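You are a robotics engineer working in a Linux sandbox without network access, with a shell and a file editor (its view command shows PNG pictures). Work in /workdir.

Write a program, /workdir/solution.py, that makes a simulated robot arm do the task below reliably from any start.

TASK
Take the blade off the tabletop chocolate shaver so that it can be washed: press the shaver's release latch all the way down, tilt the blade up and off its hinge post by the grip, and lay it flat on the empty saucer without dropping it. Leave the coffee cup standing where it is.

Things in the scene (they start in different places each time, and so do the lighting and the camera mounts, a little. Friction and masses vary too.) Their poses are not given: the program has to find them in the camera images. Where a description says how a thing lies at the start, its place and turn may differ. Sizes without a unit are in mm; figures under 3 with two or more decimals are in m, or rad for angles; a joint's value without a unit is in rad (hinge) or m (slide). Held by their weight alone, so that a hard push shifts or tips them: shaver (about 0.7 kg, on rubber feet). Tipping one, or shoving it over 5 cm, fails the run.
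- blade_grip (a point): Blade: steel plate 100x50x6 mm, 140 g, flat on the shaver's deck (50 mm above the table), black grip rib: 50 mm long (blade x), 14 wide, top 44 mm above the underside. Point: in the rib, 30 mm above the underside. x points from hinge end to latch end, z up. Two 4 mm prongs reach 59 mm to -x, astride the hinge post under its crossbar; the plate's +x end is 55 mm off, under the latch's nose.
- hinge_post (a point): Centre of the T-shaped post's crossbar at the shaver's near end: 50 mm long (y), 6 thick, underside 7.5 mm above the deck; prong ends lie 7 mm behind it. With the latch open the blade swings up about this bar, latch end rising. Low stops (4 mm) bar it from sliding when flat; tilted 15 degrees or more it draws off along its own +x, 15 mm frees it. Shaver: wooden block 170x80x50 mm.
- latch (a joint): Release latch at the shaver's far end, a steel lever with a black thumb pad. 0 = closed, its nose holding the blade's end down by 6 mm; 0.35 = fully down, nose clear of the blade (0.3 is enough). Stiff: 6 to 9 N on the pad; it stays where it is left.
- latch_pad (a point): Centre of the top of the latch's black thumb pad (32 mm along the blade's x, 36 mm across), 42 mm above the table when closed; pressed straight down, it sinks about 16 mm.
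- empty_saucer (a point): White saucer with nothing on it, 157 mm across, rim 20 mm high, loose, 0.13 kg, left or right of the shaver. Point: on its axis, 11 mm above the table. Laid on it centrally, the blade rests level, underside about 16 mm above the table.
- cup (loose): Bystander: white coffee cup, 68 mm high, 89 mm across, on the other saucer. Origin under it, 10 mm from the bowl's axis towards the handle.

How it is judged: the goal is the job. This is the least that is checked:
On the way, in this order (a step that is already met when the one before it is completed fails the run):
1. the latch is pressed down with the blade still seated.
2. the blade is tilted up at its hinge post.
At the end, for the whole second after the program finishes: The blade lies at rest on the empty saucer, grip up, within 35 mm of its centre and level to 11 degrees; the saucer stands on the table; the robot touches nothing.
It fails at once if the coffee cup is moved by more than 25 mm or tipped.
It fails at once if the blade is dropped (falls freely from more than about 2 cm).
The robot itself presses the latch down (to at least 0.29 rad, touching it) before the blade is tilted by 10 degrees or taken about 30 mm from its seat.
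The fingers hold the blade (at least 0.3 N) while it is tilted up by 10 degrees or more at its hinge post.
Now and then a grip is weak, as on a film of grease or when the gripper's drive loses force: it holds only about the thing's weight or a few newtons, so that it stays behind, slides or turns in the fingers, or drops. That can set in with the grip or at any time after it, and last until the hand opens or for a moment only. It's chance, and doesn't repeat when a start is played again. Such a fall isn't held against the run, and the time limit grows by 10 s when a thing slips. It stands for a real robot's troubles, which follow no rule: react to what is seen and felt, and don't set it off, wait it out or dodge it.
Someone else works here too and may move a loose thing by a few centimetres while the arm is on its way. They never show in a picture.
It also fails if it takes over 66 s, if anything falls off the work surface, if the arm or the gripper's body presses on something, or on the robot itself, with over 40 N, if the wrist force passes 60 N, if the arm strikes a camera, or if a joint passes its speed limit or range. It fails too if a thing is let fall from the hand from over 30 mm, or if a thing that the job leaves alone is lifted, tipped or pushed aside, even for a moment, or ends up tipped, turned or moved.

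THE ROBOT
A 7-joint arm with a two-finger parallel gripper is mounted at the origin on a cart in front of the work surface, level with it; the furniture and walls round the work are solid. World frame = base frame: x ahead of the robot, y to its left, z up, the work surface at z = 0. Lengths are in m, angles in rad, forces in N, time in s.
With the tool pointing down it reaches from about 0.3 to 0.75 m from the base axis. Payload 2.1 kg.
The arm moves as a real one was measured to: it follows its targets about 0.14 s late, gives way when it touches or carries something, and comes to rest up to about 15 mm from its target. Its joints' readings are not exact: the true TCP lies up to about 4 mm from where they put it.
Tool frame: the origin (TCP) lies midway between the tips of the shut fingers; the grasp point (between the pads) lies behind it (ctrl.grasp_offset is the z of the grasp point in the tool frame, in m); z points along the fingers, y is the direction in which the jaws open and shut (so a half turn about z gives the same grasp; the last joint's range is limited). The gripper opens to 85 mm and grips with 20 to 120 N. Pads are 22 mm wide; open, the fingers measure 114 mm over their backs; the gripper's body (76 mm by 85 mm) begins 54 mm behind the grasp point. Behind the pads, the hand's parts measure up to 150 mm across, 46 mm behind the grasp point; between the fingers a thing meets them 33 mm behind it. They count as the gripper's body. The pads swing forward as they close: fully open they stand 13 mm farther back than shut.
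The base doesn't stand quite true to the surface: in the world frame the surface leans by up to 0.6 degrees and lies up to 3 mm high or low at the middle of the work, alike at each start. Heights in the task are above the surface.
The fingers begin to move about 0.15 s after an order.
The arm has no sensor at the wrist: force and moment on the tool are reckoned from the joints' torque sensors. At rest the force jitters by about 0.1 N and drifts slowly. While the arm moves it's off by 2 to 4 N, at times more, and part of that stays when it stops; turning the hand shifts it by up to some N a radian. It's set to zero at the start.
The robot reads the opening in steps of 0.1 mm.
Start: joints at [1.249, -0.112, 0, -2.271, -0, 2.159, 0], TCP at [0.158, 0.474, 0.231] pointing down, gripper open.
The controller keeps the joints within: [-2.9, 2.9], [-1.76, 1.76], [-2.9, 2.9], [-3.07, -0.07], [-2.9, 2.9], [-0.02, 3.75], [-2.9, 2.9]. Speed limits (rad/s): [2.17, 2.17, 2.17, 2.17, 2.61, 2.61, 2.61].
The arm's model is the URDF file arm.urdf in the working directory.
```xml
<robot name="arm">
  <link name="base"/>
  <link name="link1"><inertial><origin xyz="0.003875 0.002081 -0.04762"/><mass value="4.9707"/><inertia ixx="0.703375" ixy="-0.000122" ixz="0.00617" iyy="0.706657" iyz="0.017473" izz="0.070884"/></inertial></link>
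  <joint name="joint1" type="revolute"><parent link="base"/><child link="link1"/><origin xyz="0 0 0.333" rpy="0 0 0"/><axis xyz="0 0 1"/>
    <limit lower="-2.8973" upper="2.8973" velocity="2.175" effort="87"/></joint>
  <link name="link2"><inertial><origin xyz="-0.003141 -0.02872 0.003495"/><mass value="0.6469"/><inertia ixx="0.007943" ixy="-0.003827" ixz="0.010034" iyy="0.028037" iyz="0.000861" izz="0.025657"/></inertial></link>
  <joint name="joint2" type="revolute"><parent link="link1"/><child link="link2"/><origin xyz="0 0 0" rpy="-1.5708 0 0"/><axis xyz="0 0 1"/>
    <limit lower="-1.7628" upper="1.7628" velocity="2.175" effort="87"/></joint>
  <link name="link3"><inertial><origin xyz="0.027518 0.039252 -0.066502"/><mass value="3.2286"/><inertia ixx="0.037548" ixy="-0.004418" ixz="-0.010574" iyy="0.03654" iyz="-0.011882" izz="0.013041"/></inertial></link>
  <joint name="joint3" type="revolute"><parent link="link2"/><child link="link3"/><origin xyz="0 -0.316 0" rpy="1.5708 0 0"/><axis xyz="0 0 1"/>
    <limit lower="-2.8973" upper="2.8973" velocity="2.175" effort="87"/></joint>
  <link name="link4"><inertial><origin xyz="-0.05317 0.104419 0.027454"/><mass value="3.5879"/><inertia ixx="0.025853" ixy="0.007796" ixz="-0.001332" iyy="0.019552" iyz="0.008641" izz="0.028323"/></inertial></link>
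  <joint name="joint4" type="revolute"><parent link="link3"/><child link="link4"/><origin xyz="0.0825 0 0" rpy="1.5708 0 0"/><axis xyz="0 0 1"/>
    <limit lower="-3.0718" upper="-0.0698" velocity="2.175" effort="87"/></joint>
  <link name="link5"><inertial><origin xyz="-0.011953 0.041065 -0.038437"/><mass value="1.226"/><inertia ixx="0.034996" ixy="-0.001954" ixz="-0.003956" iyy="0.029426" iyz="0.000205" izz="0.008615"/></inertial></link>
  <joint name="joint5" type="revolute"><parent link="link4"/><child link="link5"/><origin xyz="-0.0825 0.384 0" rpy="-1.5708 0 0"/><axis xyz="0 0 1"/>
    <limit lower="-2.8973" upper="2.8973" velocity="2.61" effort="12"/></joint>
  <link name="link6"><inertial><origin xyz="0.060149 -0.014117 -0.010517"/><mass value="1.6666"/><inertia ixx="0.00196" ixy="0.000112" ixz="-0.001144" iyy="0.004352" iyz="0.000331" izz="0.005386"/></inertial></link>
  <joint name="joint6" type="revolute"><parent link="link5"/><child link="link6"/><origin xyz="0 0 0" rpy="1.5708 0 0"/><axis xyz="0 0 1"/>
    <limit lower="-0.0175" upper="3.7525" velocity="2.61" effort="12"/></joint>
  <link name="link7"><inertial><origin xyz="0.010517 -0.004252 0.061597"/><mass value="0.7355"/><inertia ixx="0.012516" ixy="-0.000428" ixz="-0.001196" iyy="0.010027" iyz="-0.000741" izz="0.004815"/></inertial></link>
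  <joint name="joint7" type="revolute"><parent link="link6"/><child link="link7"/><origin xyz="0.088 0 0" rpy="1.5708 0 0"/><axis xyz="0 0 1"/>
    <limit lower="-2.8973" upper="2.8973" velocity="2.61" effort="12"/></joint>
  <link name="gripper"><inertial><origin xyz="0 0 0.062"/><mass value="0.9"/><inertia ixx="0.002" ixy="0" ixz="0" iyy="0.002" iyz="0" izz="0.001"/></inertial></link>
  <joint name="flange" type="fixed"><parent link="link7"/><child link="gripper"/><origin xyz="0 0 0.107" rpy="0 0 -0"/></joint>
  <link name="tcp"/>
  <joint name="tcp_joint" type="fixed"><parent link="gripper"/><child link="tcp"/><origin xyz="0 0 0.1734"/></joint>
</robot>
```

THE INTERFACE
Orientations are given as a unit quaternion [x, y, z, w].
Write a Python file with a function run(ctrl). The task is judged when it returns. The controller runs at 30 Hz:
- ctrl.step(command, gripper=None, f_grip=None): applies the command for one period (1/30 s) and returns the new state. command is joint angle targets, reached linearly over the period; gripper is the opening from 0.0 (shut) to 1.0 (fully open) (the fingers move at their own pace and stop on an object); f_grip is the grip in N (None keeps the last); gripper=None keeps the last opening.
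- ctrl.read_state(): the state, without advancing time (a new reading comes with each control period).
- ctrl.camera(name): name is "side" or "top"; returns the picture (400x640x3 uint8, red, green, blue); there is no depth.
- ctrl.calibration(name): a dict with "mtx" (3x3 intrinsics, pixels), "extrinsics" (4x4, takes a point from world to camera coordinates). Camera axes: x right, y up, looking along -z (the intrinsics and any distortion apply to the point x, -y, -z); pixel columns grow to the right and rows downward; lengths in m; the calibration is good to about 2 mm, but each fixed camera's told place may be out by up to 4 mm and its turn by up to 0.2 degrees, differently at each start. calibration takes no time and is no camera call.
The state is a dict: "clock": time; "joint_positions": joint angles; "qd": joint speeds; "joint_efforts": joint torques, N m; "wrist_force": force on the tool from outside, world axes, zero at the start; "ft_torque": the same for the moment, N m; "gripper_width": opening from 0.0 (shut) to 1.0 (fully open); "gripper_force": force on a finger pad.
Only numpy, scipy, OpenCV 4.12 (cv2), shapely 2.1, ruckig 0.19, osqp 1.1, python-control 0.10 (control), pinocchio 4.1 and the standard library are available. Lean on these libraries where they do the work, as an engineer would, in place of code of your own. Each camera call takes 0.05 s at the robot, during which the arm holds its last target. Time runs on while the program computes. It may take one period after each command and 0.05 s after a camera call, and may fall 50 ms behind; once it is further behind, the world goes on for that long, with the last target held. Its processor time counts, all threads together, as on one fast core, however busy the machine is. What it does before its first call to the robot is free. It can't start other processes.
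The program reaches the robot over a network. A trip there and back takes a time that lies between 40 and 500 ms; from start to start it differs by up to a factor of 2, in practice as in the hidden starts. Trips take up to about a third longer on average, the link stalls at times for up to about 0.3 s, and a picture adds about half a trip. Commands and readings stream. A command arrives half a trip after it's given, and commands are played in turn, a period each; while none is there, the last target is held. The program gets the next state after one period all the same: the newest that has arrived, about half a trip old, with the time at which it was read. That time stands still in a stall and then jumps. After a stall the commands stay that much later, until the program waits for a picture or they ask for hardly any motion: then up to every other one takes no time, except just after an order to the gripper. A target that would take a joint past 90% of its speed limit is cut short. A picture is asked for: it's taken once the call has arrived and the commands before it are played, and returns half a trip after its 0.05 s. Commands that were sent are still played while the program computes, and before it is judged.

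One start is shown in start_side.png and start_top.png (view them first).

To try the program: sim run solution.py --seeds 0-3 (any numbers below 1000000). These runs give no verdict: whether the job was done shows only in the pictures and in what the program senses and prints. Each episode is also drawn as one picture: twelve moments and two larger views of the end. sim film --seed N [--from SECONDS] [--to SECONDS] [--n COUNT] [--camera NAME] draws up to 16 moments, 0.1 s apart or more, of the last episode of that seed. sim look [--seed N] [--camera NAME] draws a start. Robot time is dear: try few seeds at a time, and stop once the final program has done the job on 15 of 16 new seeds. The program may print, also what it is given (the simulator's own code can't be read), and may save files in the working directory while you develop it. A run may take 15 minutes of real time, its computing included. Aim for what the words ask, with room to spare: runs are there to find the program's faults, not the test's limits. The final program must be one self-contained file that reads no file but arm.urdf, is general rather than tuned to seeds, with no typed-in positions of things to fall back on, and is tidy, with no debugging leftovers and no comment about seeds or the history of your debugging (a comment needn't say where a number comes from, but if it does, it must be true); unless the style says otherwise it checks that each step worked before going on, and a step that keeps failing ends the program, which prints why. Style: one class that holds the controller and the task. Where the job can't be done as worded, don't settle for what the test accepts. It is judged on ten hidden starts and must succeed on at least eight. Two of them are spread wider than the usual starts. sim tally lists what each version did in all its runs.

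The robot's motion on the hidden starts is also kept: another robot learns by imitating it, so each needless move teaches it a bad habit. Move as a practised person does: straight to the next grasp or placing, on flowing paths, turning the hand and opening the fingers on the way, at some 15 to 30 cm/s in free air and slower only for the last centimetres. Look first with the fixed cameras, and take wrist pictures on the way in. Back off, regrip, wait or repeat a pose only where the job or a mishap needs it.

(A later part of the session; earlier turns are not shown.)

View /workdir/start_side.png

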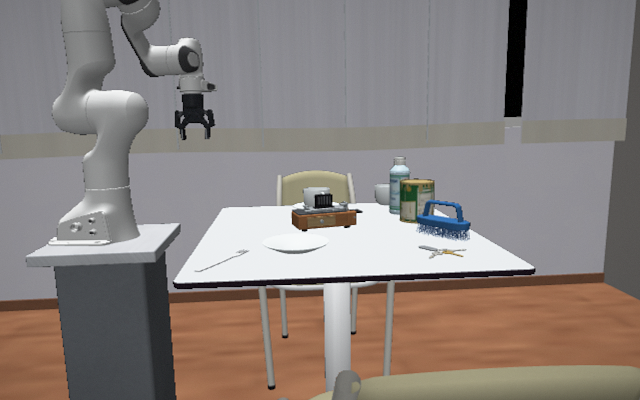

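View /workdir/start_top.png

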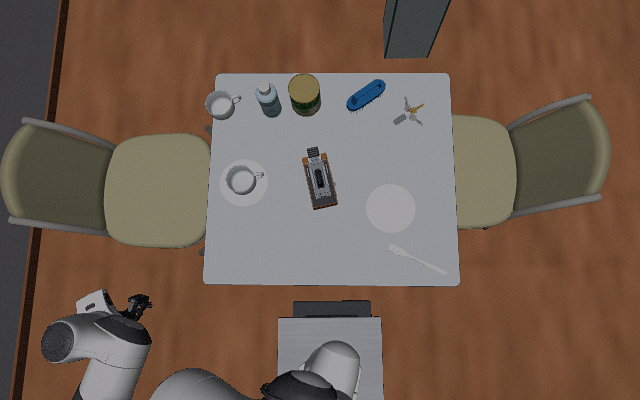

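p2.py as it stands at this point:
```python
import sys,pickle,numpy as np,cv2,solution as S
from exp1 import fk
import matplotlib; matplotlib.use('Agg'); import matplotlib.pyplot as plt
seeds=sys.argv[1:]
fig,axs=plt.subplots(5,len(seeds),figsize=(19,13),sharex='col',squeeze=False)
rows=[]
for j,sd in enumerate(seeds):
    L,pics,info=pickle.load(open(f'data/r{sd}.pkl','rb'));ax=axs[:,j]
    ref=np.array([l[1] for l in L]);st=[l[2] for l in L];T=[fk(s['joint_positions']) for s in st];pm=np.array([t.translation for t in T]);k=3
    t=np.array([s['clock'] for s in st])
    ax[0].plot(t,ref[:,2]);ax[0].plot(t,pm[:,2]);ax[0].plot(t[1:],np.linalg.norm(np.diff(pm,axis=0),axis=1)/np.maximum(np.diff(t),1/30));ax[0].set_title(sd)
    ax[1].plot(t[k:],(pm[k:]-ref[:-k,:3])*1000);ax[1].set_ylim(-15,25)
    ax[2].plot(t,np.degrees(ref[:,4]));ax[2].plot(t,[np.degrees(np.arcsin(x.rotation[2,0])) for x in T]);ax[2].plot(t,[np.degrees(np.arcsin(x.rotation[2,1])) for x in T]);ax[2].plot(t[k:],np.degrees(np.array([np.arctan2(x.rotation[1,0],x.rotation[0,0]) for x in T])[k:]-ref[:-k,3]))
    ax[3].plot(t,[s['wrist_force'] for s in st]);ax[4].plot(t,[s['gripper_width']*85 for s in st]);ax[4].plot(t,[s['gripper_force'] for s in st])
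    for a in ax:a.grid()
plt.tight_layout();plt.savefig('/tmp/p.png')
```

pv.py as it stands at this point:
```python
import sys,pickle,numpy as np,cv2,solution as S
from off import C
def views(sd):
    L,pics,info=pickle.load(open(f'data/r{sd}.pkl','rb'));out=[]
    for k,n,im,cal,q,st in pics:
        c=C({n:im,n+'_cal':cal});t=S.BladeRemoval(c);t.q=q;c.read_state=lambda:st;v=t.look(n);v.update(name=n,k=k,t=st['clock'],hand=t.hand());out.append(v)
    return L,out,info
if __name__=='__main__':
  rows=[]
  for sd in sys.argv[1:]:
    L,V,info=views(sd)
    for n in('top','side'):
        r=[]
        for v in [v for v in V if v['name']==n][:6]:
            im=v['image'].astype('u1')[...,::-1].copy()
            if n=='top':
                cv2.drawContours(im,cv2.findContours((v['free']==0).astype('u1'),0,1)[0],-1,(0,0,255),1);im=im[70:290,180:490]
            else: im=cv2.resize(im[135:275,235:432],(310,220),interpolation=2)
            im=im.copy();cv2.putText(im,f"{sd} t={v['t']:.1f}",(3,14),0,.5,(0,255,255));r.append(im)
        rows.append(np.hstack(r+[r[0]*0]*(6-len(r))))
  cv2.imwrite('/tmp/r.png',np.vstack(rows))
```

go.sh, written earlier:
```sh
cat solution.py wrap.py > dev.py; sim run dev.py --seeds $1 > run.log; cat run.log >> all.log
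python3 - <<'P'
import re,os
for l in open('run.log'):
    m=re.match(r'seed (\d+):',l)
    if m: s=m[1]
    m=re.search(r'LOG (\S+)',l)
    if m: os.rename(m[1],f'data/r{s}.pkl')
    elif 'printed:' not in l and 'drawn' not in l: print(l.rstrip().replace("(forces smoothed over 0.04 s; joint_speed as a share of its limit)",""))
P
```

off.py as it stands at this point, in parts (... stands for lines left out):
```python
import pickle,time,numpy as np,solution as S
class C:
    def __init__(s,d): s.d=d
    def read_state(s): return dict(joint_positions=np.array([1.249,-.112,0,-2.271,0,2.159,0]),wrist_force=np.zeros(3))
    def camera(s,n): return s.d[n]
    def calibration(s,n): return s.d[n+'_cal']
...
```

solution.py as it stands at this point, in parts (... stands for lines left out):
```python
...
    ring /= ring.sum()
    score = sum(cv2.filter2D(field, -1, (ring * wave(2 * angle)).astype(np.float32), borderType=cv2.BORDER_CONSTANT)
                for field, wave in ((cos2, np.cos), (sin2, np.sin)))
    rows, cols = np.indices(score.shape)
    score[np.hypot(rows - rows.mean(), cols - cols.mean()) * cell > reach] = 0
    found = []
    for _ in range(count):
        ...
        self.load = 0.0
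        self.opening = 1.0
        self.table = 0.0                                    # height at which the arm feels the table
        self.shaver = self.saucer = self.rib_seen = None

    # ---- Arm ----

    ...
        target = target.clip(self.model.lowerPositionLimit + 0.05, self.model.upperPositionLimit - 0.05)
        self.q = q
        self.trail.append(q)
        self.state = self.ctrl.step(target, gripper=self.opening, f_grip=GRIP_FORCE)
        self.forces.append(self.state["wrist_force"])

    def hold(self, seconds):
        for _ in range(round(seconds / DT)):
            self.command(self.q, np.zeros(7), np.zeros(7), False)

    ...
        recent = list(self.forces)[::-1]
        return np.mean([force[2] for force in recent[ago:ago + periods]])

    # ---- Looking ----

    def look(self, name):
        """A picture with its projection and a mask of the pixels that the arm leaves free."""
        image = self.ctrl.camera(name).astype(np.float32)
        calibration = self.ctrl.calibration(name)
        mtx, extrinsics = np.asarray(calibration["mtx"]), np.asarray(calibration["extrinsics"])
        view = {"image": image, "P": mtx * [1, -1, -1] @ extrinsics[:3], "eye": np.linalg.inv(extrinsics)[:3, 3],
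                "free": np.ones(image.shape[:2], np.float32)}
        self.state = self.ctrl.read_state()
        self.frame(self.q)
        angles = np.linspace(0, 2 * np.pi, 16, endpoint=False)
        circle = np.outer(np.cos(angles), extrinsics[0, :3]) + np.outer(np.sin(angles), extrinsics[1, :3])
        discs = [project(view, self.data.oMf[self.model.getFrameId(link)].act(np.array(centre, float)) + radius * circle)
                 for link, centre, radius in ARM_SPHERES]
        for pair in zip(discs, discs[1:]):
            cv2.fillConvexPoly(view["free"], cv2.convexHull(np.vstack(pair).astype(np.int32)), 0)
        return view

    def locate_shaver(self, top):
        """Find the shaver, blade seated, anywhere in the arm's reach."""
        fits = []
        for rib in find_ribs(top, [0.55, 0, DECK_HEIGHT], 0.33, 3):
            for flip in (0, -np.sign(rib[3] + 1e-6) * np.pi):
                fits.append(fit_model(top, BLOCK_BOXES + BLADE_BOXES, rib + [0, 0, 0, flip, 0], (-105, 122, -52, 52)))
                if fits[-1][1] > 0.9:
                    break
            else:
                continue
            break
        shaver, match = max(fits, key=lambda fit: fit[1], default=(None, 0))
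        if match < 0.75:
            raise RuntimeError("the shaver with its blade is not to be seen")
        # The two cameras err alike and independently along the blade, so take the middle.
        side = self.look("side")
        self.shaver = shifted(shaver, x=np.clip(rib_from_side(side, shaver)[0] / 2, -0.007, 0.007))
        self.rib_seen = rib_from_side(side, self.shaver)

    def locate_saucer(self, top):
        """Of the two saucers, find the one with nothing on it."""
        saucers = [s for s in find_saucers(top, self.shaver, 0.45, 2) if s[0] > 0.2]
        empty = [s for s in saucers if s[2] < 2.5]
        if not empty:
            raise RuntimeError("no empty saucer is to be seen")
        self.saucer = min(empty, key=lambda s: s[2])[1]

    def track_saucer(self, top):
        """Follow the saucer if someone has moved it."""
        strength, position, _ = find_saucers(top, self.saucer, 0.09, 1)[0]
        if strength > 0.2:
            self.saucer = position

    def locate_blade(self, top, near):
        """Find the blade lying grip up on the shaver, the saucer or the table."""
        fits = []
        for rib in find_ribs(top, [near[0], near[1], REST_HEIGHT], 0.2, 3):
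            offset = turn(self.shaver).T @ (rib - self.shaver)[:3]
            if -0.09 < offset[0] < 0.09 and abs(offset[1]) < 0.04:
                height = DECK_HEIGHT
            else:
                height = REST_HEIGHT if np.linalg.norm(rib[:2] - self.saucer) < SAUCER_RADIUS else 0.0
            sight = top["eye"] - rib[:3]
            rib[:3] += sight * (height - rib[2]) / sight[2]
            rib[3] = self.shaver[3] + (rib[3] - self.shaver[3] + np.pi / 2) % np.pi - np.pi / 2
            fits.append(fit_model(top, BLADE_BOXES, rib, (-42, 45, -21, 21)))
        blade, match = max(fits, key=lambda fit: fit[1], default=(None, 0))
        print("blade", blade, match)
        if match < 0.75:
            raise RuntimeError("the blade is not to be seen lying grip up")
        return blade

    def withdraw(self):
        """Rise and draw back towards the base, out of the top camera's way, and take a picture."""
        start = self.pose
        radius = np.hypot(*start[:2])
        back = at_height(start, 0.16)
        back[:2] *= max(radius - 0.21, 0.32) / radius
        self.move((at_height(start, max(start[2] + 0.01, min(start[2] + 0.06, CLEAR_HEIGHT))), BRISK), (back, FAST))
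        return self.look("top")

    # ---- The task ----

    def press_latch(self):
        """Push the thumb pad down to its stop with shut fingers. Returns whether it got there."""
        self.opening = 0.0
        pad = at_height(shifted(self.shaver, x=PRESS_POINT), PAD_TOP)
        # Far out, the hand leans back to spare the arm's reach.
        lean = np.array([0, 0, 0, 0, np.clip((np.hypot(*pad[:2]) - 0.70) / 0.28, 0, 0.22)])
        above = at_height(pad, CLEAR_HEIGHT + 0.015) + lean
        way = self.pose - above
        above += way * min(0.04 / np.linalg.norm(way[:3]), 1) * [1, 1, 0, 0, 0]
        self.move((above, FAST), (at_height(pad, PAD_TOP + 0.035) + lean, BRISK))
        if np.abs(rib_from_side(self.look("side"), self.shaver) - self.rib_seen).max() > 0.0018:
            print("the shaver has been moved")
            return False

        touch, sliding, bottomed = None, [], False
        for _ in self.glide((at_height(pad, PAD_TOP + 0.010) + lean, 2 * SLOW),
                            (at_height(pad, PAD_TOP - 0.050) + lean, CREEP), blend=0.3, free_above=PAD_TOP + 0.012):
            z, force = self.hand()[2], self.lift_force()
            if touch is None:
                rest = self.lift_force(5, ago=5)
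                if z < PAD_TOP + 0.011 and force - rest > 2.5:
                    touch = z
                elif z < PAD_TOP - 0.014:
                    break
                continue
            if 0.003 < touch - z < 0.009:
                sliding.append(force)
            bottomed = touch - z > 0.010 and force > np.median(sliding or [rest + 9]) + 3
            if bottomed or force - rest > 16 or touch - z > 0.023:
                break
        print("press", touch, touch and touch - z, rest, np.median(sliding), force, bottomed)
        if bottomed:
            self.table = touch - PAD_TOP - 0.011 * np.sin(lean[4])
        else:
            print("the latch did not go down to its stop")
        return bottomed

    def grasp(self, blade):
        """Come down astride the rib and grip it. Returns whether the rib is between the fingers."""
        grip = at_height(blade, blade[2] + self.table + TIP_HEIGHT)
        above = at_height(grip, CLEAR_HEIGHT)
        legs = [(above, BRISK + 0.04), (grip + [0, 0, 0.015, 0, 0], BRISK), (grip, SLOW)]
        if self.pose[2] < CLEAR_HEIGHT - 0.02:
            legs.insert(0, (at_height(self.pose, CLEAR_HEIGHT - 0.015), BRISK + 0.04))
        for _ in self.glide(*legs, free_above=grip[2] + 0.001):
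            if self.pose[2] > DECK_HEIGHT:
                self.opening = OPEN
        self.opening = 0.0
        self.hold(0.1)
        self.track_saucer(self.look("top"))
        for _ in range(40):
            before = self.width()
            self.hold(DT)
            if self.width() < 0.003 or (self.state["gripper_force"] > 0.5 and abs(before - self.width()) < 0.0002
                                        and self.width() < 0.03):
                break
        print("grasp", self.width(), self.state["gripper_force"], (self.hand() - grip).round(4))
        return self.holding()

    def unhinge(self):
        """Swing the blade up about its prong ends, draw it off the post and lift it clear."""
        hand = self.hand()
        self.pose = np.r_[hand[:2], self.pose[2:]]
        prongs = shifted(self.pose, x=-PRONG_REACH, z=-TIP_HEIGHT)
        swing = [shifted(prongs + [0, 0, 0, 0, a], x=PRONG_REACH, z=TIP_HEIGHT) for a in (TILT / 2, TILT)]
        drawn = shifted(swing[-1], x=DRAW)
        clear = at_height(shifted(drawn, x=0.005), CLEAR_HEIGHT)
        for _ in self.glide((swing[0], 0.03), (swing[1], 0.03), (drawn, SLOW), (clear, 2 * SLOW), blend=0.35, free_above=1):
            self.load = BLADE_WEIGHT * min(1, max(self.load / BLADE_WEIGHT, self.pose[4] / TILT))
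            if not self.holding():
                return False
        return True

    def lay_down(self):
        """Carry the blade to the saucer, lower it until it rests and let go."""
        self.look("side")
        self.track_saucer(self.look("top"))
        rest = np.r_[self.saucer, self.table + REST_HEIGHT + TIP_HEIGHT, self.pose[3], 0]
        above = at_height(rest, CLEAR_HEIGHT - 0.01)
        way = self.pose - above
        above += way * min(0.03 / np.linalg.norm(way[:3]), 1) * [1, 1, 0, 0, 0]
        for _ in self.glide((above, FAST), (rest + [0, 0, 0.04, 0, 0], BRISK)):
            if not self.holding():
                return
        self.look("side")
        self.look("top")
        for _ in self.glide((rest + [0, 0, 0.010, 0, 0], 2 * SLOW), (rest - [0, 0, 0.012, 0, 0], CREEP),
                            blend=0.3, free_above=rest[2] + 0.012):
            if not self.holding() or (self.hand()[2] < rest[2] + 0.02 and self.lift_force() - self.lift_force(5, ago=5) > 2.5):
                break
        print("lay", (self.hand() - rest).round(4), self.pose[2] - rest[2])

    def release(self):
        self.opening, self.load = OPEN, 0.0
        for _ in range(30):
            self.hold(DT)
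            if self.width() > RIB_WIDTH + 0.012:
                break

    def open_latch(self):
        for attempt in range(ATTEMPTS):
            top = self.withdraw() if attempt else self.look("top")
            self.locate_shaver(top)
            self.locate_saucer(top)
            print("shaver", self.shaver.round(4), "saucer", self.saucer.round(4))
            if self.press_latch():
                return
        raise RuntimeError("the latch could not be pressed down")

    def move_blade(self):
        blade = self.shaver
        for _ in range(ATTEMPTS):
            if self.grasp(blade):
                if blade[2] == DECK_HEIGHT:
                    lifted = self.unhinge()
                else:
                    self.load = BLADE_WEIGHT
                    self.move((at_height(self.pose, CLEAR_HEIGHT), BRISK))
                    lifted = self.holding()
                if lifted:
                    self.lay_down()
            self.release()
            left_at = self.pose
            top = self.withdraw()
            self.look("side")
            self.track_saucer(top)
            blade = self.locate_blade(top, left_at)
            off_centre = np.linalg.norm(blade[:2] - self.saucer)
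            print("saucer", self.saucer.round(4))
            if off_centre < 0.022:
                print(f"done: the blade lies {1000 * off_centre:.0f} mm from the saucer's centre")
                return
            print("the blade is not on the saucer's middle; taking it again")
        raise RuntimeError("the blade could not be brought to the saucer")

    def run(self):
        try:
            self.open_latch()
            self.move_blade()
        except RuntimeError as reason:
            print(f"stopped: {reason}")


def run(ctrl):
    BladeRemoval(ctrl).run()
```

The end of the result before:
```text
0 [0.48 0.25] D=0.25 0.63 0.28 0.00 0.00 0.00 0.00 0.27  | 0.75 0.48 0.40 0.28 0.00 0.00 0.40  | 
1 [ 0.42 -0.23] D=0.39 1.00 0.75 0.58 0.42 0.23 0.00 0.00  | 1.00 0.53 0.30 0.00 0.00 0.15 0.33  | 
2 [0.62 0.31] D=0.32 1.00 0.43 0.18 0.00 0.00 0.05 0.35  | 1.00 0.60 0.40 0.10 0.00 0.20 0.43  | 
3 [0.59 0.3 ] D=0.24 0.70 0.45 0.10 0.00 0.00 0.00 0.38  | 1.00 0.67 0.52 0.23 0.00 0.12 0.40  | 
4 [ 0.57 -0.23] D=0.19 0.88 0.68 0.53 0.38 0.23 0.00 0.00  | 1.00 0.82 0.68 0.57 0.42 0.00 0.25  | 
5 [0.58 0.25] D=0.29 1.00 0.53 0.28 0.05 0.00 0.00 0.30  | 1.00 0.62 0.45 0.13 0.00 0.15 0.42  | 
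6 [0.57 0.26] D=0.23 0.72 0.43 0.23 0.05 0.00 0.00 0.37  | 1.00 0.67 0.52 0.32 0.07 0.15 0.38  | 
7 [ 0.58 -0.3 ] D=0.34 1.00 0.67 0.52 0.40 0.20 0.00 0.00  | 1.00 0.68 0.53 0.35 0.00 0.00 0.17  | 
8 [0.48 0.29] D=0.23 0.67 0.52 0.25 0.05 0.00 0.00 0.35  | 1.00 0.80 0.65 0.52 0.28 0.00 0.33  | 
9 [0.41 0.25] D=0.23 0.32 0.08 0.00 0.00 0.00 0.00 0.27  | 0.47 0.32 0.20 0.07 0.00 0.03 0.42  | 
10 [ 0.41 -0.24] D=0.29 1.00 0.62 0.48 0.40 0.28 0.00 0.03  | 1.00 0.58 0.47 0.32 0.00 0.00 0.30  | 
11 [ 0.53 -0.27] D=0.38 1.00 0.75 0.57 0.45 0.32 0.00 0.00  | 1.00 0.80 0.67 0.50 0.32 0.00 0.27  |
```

```bash
cd /workdir; python3 - <<'E'
s=open('solution.py').read()
a=s.index('    # ---- Looking ----'); b=s.index('def run(ctrl):')
s=s[:a]+'''    # ---- Looking ----

    def free_pixels(self, view, q):
        """Mask of the pixels that the arm leaves free at the joint angles q."""
        self.frame(q)
        angles = np.linspace(0, 2 * np.pi, 16, endpoint=False)
        circle = np.column_stack([np.cos(angles), np.sin(angles)]) @ view["axes"]
        discs = [project(view, self.data.oMf[self.model.getFrameId(link)].act(np.array(centre, float)) + radius * circle)
                 for link, centre, radius in ARM_SPHERES]
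        free = np.ones(view["image"].shape[:2], np.float32)
        for pair in zip(discs, discs[1:]):
            cv2.fillConvexPoly(free, cv2.convexHull(np.vstack(pair).astype(np.int32)), 0)
        return free

    def look(self, name):
        """A picture with its projection and a mask of the pixels that the arm leaves free."""
        image = self.ctrl.camera(name).astype(np.float32)
        calibration = self.ctrl.calibration(name)
        mtx, extrinsics = np.asarray(calibration["mtx"]), np.array(calibration["extrinsics"])
        extrinsics[:3, 3] -= extrinsics[:3, :3] @ self.mount_error[name]
        view = {"image": image, "P": mtx * [1, -1, -1] @ extrinsics[:3],
                "eye": np.linalg.inv(extrinsics)[:3, 3], "axes": extrinsics[:2, :3]}
        view["free"] = self.free_pixels(view, self.q)
        self.state = self.ctrl.read_state()
        self.views[name] = view
        return view

    def locate_shaver(self, top):
        """Find the shaver, blade seated, anywhere in the arm's reach."""
        shaver, match = None, 0
        ribs = find_ribs(top, [0.55, 0, DECK_HEIGHT], 0.27, 3)
        for guess in ribs + [rib - [0, 0, 0, np.copysign(np.pi, rib[3]), 0] for rib in ribs]:
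            if match < 0.9:
                fit = fit_model(top, BLOCK_BOXES + BLADE_BOXES, guess, (-105, 122, -52, 52))
                shaver, match = max(fit, (shaver, match), key=lambda f: f[1])
        if match < 0.8:
            raise RuntimeError("the shaver with its blade is not to be seen")
        # The two cameras err alike and independently along the blade, so take the middle.
        side = self.look("side")
        self.shaver = shifted(shaver, x=np.clip(rib_from_side(side, shaver)[0] / 2, -0.007, 0.007))
        self.mount_error["top"] += (self.shaver - shaver)[:3]
        self.rib_seen = rib_from_side(side, self.shaver)

    def locate_saucer(self, top):
        """Of the two saucers, find the one with nothing on it."""
        saucers = find_saucers(top, self.shaver, 0.5, 3)
        empty = [position for strength, position, busy in saucers if strength > 0.45 and busy < 4]
        if not empty:
            raise RuntimeError("no empty saucer is to be seen")
        self.saucer = empty[0]

    def track_saucer(self, top):
        """Follow the saucer if someone has moved it."""
        strength, position, _ = find_saucers(top, self.saucer, 0.06, 1)[0]
        print("track", round(self.state["clock"], 1), round(strength, 2), (position - self.saucer).round(3))
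        if strength > 0.45:
            self.saucer = position

    def locate_blade(self, top, near):
        """Find the blade lying grip up on the shaver, the saucer or the table."""
        fits = []
        for rib in find_ribs(top, [near[0], near[1], REST_HEIGHT], 0.15, 3):
            offset = turn(self.shaver).T @ (rib - self.shaver)[:3]
            if abs(offset[0]) < 0.09 and abs(offset[1]) < 0.04:
                height = DECK_HEIGHT
            else:
                height = REST_HEIGHT if np.linalg.norm(rib[:2] - self.saucer) < SAUCER_RADIUS else 0.0
            sight = top["eye"] - rib[:3]
            rib[:3] += sight * (height - rib[2]) / sight[2]
            rib[3] = self.shaver[3] + (rib[3] - self.shaver[3] + np.pi / 2) % np.pi - np.pi / 2
            fits.append(fit_model(top, BLADE_BOXES, rib, (-42, 45, -21, 21)))
        blade, match = max(fits, key=lambda fit: fit[1], default=(None, 0))
        print("blade", blade, match)
        if match < 0.85:
            raise RuntimeError("the blade is not to be seen lying grip up")
        return blade

    def lookout(self, over_saucer):
        """The last pose on the way to the saucer at which the top camera sees enough of its rim."""
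        top, q = self.views["top"], self.q
        angles = np.linspace(0, 2 * np.pi, 48, endpoint=False)
        rim = self.saucer + SAUCER_RADIUS * np.column_stack([np.cos(angles), np.sin(angles)])
        cols, rows = project(top, np.column_stack([rim, np.full(48, SAUCER_RIM)])).astype(int).T
        way = at_height(self.pose, over_saucer[2]) - over_saucer
        way /= max(np.linalg.norm(way[:2]), 0.1)
        for short in np.r_[0, -0.015, 0.015:0.1:0.015]:
            pose = over_saucer + short * way
            q = self.solve(self.solve(q, pose), pose)
            if self.free_pixels(top, q)[rows, cols].mean() >= 0.27:
                break
        return pose

    def withdraw(self):
        """Rise and draw back towards the base, out of the top camera's way, and take a picture."""
        start = self.pose
        radius = np.hypot(*start[:2])
        back = at_height(start, 0.15)
        back[:2] *= max(radius - 0.21, 0.30) / radius
        self.move((at_height(start, max(start[2], min(start[2] + 0.06, CLEAR_HEIGHT))), BRISK), (back, FAST))
        return self.look("top")

    # ---- The task ----

    def press_latch(self):
        """Push the thumb pad down to its stop with shut fingers. Returns whether it got there."""
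        self.opening = 0.0
        pad = at_height(shifted(self.shaver, x=PRESS_POINT), PAD_TOP)
        # Far out, the hand leans back to spare the arm's reach.
        lean = np.array([0, 0, 0, 0, np.clip((np.hypot(*pad[:2]) - 0.70) / 0.28, 0, 0.22)])
        above = at_height(pad, CLEAR_HEIGHT + 0.015) + lean
        way = self.pose - above
        above += way * min(0.04 / np.linalg.norm(way[:3]), 1) * [1, 1, 0, 0, 0]
        self.move((above, FAST), (at_height(pad, PAD_TOP + 0.035) + lean, BRISK))
        change = rib_from_side(self.look("side"), self.shaver) - self.rib_seen
        print("rib", change)
        if np.abs(change).max() > 0.0018:
            print("the shaver has been moved")
            return False

        touch, sliding, bottomed = None, [], False
        for _ in self.glide((at_height(pad, PAD_TOP + 0.010) + lean, 2 * SLOW),
                            (at_height(pad, PAD_TOP - 0.050) + lean, CREEP), blend=0.3, free_above=PAD_TOP + 0.012):
            z, force = self.hand()[2], self.lift_force()
            if touch is None:
                rest = self.lift_force(5, ago=5)
                if z < PAD_TOP + 0.011 and force - rest > 2.5:
                    touch = z
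                elif z < PAD_TOP - 0.014:
                    break
                continue
            if 0.003 < touch - z < 0.009:
                sliding.append(force)
            bottomed = touch - z > 0.010 and force > np.median(sliding or [rest + 9]) + 3
            if bottomed or force - rest > 16 or touch - z > 0.023:
                break
        print("press", np.round([touch, touch and touch - z, rest, np.median(sliding), force, bottomed], 4))
        if bottomed:
            self.table = touch - PAD_TOP - 0.011 * np.sin(lean[4])
        else:
            print("the latch did not go down to its stop")
        return bottomed

    def grasp(self, blade):
        """Come down astride the rib and grip it. Returns whether the rib is between the fingers."""
        grip = at_height(blade, blade[2] + self.table + TIP_HEIGHT)
        above = at_height(grip, CLEAR_HEIGHT)
        legs = [(above, BRISK + 0.04), (grip + [0, 0, 0.015, 0, 0], BRISK), (grip, SLOW)]
        if self.pose[2] < CLEAR_HEIGHT - 0.02:
            legs.insert(0, (at_height(self.pose, CLEAR_HEIGHT - 0.015), BRISK + 0.04))
        for _ in self.glide(*legs, free_above=grip[2] + 0.001):
            if self.pose[2] > DECK_HEIGHT:
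                self.opening = OPEN
            if np.linalg.norm((self.pose - grip)[:2]) < 0.02 and self.lift_force() - self.lift_force(5, ago=5) > 7:
                print("the fingers met something above the grip")
                return False
        self.opening = 0.0
        self.hold(0.1)
        self.track_saucer(self.look("top"))
        for _ in range(40):
            before = self.width()
            self.hold(DT)
            if self.width() < 0.03 and abs(before - self.width()) < 0.0002 and self.fresh:
                break
        print("grasp", self.width(), self.state["gripper_force"], (self.hand() - grip).round(4))
        return self.holding()

    def take_off(self, hinged):
        """Lift the gripped blade clear; if hinged, first swing it up and draw it off the post."""
        start = self.pose = np.r_[self.hand()[:2], self.pose[2:]]
        legs = [(at_height(start, CLEAR_HEIGHT), BRISK)]
        if hinged:
            prongs = shifted(start, x=-PRONG_REACH, z=-TIP_HEIGHT)
            swing = [shifted(prongs + [0, 0, 0, 0, a], x=PRONG_REACH, z=TIP_HEIGHT) for a in (TILT / 2, TILT)]
            drawn = shifted(swing[-1], x=DRAW)
            clear = at_height(shifted(drawn, x=0.005), CLEAR_HEIGHT)
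            legs = [(swing[0], 0.03), (swing[1], 0.03), (drawn, SLOW), (clear, 2 * SLOW)]
        rest = self.lift_force(3)
        for _ in self.glide(*legs, blend=0.35, free_above=1):
            self.load = BLADE_WEIGHT * np.clip((self.pose[2] - start[2]) / 0.025, 0, 1)
            if not self.holding():
                return False
            if rest - self.lift_force(4) > BLADE_WEIGHT + 5:
                print("the blade is caught")
                self.move((start, SLOW), blend=0.3, free_above=1)
                return False
        return True

    def lay_down(self):
        """Carry the blade to the saucer and lower it until it rests."""
        self.look("side")
        rest = np.r_[self.saucer, self.table + REST_HEIGHT + TIP_HEIGHT, self.pose[3], 0]
        lookout = self.lookout(rest + [0, 0, 0.045, 0, 0])
        way = self.pose - lookout
        above = at_height(lookout + way * min(0.05 / np.linalg.norm(way[:3]), 1), CLEAR_HEIGHT - 0.005)
        for _ in self.glide((above, FAST), (lookout, BRISK)):
            if not self.holding():
                return
        self.track_saucer(self.look("top"))
        self.look("side")
        rest[:2] = self.saucer
        free = self.lift_force(5)
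        for _ in self.glide((rest + [0, 0, 0.024, 0, 0], BRISK), (rest + [0, 0, 0.008, 0, 0], 2 * SLOW),
                            (rest - [0, 0, 0.012, 0, 0], CREEP), blend=0.35, free_above=rest[2] + 0.012):
            low = self.hand()[2] < rest[2] + 0.008
            if not self.holding() or self.lift_force() - free > 6 or (low and self.lift_force() - self.lift_force(5, ago=5) > 2.5):
                break
        print("lay", (self.hand() - rest).round(4), self.pose[2] - rest[2])

    def release(self):
        self.opening, self.load = OPEN, 0.0
        for _ in range(30):
            self.hold(DT)
            if self.width() > RIB_WIDTH + 0.012:
                break

    def open_latch(self):
        for attempt in range(ATTEMPTS):
            top = self.withdraw() if attempt else self.look("top")
            self.locate_shaver(top)
            self.locate_saucer(top)
            print("shaver", self.shaver.round(4), "saucer", self.saucer.round(4))
            if self.press_latch():
                return
        raise RuntimeError("the latch could not be pressed down")

    def move_blade(self):
        blade = self.shaver
        for _ in range(ATTEMPTS):
            hinged = np.linalg.norm((blade - self.shaver)[:3]) < 0.025
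            if self.grasp(blade) and self.take_off(hinged):
                self.lay_down()
            self.release()
            left_at = self.pose
            top = self.withdraw()
            self.look("side")
            self.track_saucer(top)
            blade = self.locate_blade(top, left_at)
            off_centre = np.linalg.norm(blade[:2] - self.saucer)
            if off_centre < 0.022:
                print(f"done: the blade lies {1000 * off_centre:.0f} mm from the saucer's centre")
                return
            print("the blade is not on the saucer's middle; taking it again")
        raise RuntimeError("the blade could not be brought to the saucer")

    def run(self):
        try:
            self.open_latch()
            self.move_blade()
        except RuntimeError as reason:
            print(f"stopped: {reason}")


'''+s[b:]
s=s.replace('''        self.shaver = self.saucer = self.rib_seen = None
''','''        self.fresh = True                                   # whether the last period brought a new reading
        self.views = {}
        self.mount_error = {"top": np.zeros(3), "side": np.zeros(3)}
        self.shaver = self.saucer = self.rib_seen = None
''')
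s=s.replace('''        self.state = self.ctrl.step(target, gripper=self.opening, f_grip=GRIP_FORCE)
        self.forces.append(self.state["wrist_force"])
''','''        state = self.ctrl.step(target, gripper=self.opening, f_grip=GRIP_FORCE)
        self.fresh, self.state = state["clock"] > self.state["clock"], state
        if self.fresh:
            self.forces.append(state["wrist_force"])
''')
s=s.replace('''    rows, cols = np.indices(score.shape)
''','''    score /= np.maximum(cv2.filter2D(free, -1, ring.astype(np.float32), borderType=cv2.BORDER_CONSTANT), 0.22)
    rows, cols = np.indices(score.shape)
''')
open('solution.py','w').write(s)
E
sed -i 's/wrist_force=np.zeros(3))/wrist_force=np.zeros(3),clock=0.)/' off.py; python3 off.py | grep -v blade| cut -c1-220; bash go.sh 0-3;  python3 p2.py 0 2; python3 pv.py 0 1 2 3
```

View /tmp/p.png

View /tmp/r.png

```text
0 [2.3 0.  2.5] 0.969 [-1.5  0. ] [(0.77, [0.552, -0.193], 9.55), (0.75, [0.483, 0.251], 1.7), (0.42, [0.903, 0.092], 10.69)] 0.3 0.11
1 [ 1.7  1.1 -3.2] 0.972 [ 4.  -0.5] [(0.96, [0.418, -0.229], 1.28), (0.9, [0.634, 0.29], 11.72), (0.57, [0.88, 0.044], 9.93)] 0.27 0.09
2 [ 1.8 -0.3  1.9] 0.973 [-2.5  4.5] [(0.96, [0.615, 0.306], 1.53), (0.85, [0.495, -0.201], 10.47), (0.44, [0.912, 0.099], 10.33)] 0.31 0.09
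3 [2.1 0.3 0.8] 0.968 [ 1.5 -0.5] [(0.71, [0.587, 0.304], 1.74), (0.68, [0.563, -0.299], 12.6), (0.48, [0.887, 0.004], 10.76)] 0.32 0.08
4 [ 2.1 -0.7  0.9] 0.968 [ 2.5 -0.5] [(0.97, [0.574, -0.229], 0.38), (0.97, [0.493, 0.296], 11.54), (0.51, [0.868, 0.023], 8.62)] 0.2 0.05
5 [ 2.6 -0.6  0.5] 0.966 [-1.5  3. ] [(0.97, [0.583, 0.249], 0.4), (0.92, [0.502, -0.201], 11.54), (0.47, [0.898, 0.027], 9.38)] 0.18 0.05
6 [ 1.7  0.2 -0.9] 0.964 [2. 5.] [(0.97, [0.571, 0.26], 0.41), (0.92, [0.532, -0.283], 10.3), (0.56, [0.88, 0.104], 6.91)] 0.19 0.05
7 [2.5 0.1 0.9] 0.964 [0.  1.5] [(0.97, [0.579, -0.303], 0.42), (0.96, [0.456, 0.255], 10.68), (0.51, [0.846, 0.024], 9.0)] 0.19 0.05
8 [1.8 0.4 0.4] 0.967 [1. 3.] [(0.97, [0.483, 0.287], 0.93), (0.88, [0.474, -0.253], 12.15), (0.47, [0.882, 0.035], 9.65)] 0.18 0.05
9 [ 1.7  0.3 -0.4] 0.961 [-4.5  4. ] [(0.97, [0.414, 0.251], 0.39), (0.86, [0.447, -0.208], 11.3), (0.45, [0.906, 0.035], 9.63)] 0.19 0.05
10 [ 2.7 -0.3  1.1] 0.968 [-1.  4.] [(0.92, [0.412, -0.241], 1.8), (0.76, [0.487, 0.278], 8.94), (0.54, [0.901, 0.089], 9.44)] 0.2 0.05
11 [ 1.1 -0.1 -3.3] 0.962 [3.  6.5] [(0.81, [0.527, -0.268], 1.59), (0.78, [0.494, 0.281], 15.09), (0.57, [0.887, 0.056], 10.2)] 0.2 0.05
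seed 0: ran (17.55 s, 0.34 s of it while the program computed)
  peaks : {'wrist_N': 11.19, 'joint_speed': 0.66}
    shaver [ 0.6151  0.0443  0.05   -0.0821  0.    ] saucer [0.4831 0.2513]
    rib [0. 0.]
    press [ 0.0442  0.0163 -0.1414  6.1639 10.3954  1.    ]
    track 8.4 0.7 [ 0.003 -0.009]
    grasp 0.01303665105386417 59.2765349149704 [ 0.0003  0.0004  0.0004 -0.0039  0.0004]
    track 12.7 0.92 [-0.003  0.009]
    lay [ 0.001  -0.0011  0.0011  0.001   0.0026] -0.0022529523950103117
    track 16.1 0.75 [-0.003  0.   ]
    blade [ 0.48515532  0.25072435  0.016      -0.0804044   0.        ] 0.98512095
    done: the blade lies 5 mm from the saucer's centre
seed 1: ran (17.22 s, 0.36 s of it while the program computed)
  peaks : {'wrist_N': 10.7, 'joint_speed': 0.63}
    shaver [0.4811 0.1547 0.05   0.5181 0.    ] saucer [ 0.4181 -0.2293]
    rib [0. 0.]
    press [ 0.0472  0.0188 -1.718   5.8604 10.6606  1.    ]
    track 7.5 0.96 [0.003 0.003]
    grasp 0.012919203747072599 59.69771146774292 [ 0.0008  0.0013  0.0006 -0.0046  0.0028]
    track 12.0 0.95 [0. 0.]
    lay [ 0.0013 -0.0013 -0.0017  0.0021  0.0026] -0.004277102045949201
    track 15.8 0.95 [0. 0.]
    blade [ 0.41971598 -0.22708498  0.016       0.51517896  0.        ] 0.9817005
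    done: the blade lies 2 mm from the saucer's centre
seed 2: ran (18.67 s, 0.33 s of it while the program computed)
  peaks : {'wrist_N': 11.31, 'joint_speed': 0.64}; upsets: ['saucer_empty was moved 19 mm at 12.1 s']
    shaver [ 0.5821 -0.0093  0.05   -0.2696  0.    ] saucer [0.6151 0.3057]
    rib [0. 0.]
    press [ 0.0425  0.0163  0.2264  7.8888 11.5076  1.    ]
    track 8.7 0.96 [-0.003  0.   ]
    grasp 0.01303665105386417 59.440838098526 [ 0.0011 -0.0003 -0.0004 -0.0051 -0.0005]
    track 13.3 0.94 [ 0.015 -0.009]
    lay [ 0.     -0.0014  0.0021 -0.0005  0.0002] -0.003860237762163911
    track 17.1 0.95 [0.003 0.   ]
    blade [ 0.62911726  0.29678507  0.016      -0.25977436  0.        ] 0.98435855
    done: the blade lies 1 mm from the saucer's centre
seed 3: ran (17.62 s, 0.35 s of it while the program computed)
  peaks : {'wrist_N': 10.87, 'joint_speed': 0.66}; upsets: ['saucer_empty was moved 25 mm at 1.8 s']
    shaver [ 0.5957  0.061   0.05   -0.0856  0.    ] saucer [0.5867 0.304 ]
    rib [0. 0.]
    press [ 0.0425  0.0151 -0.5234  5.1339  9.1208  1.    ]
    track 8.4 0.73 [-0.009  0.018]
    grasp 0.01303665105386417 60.52688241004944 [ 0.0003  0.0015  0.0004 -0.0036  0.0001]
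    track 12.7 0.82 [-0.009  0.012]
    lay [ 0.0014 -0.0023  0.004  -0.005   0.0019] -0.0016888996800962577
    track 16.1 0.82 [ 0.003 -0.015]
    blade [ 0.5711206   0.32745013  0.016      -0.09332289  0.        ] 0.98304886
    done: the blade lies 8 mm from the saucer's centre
4 run
```

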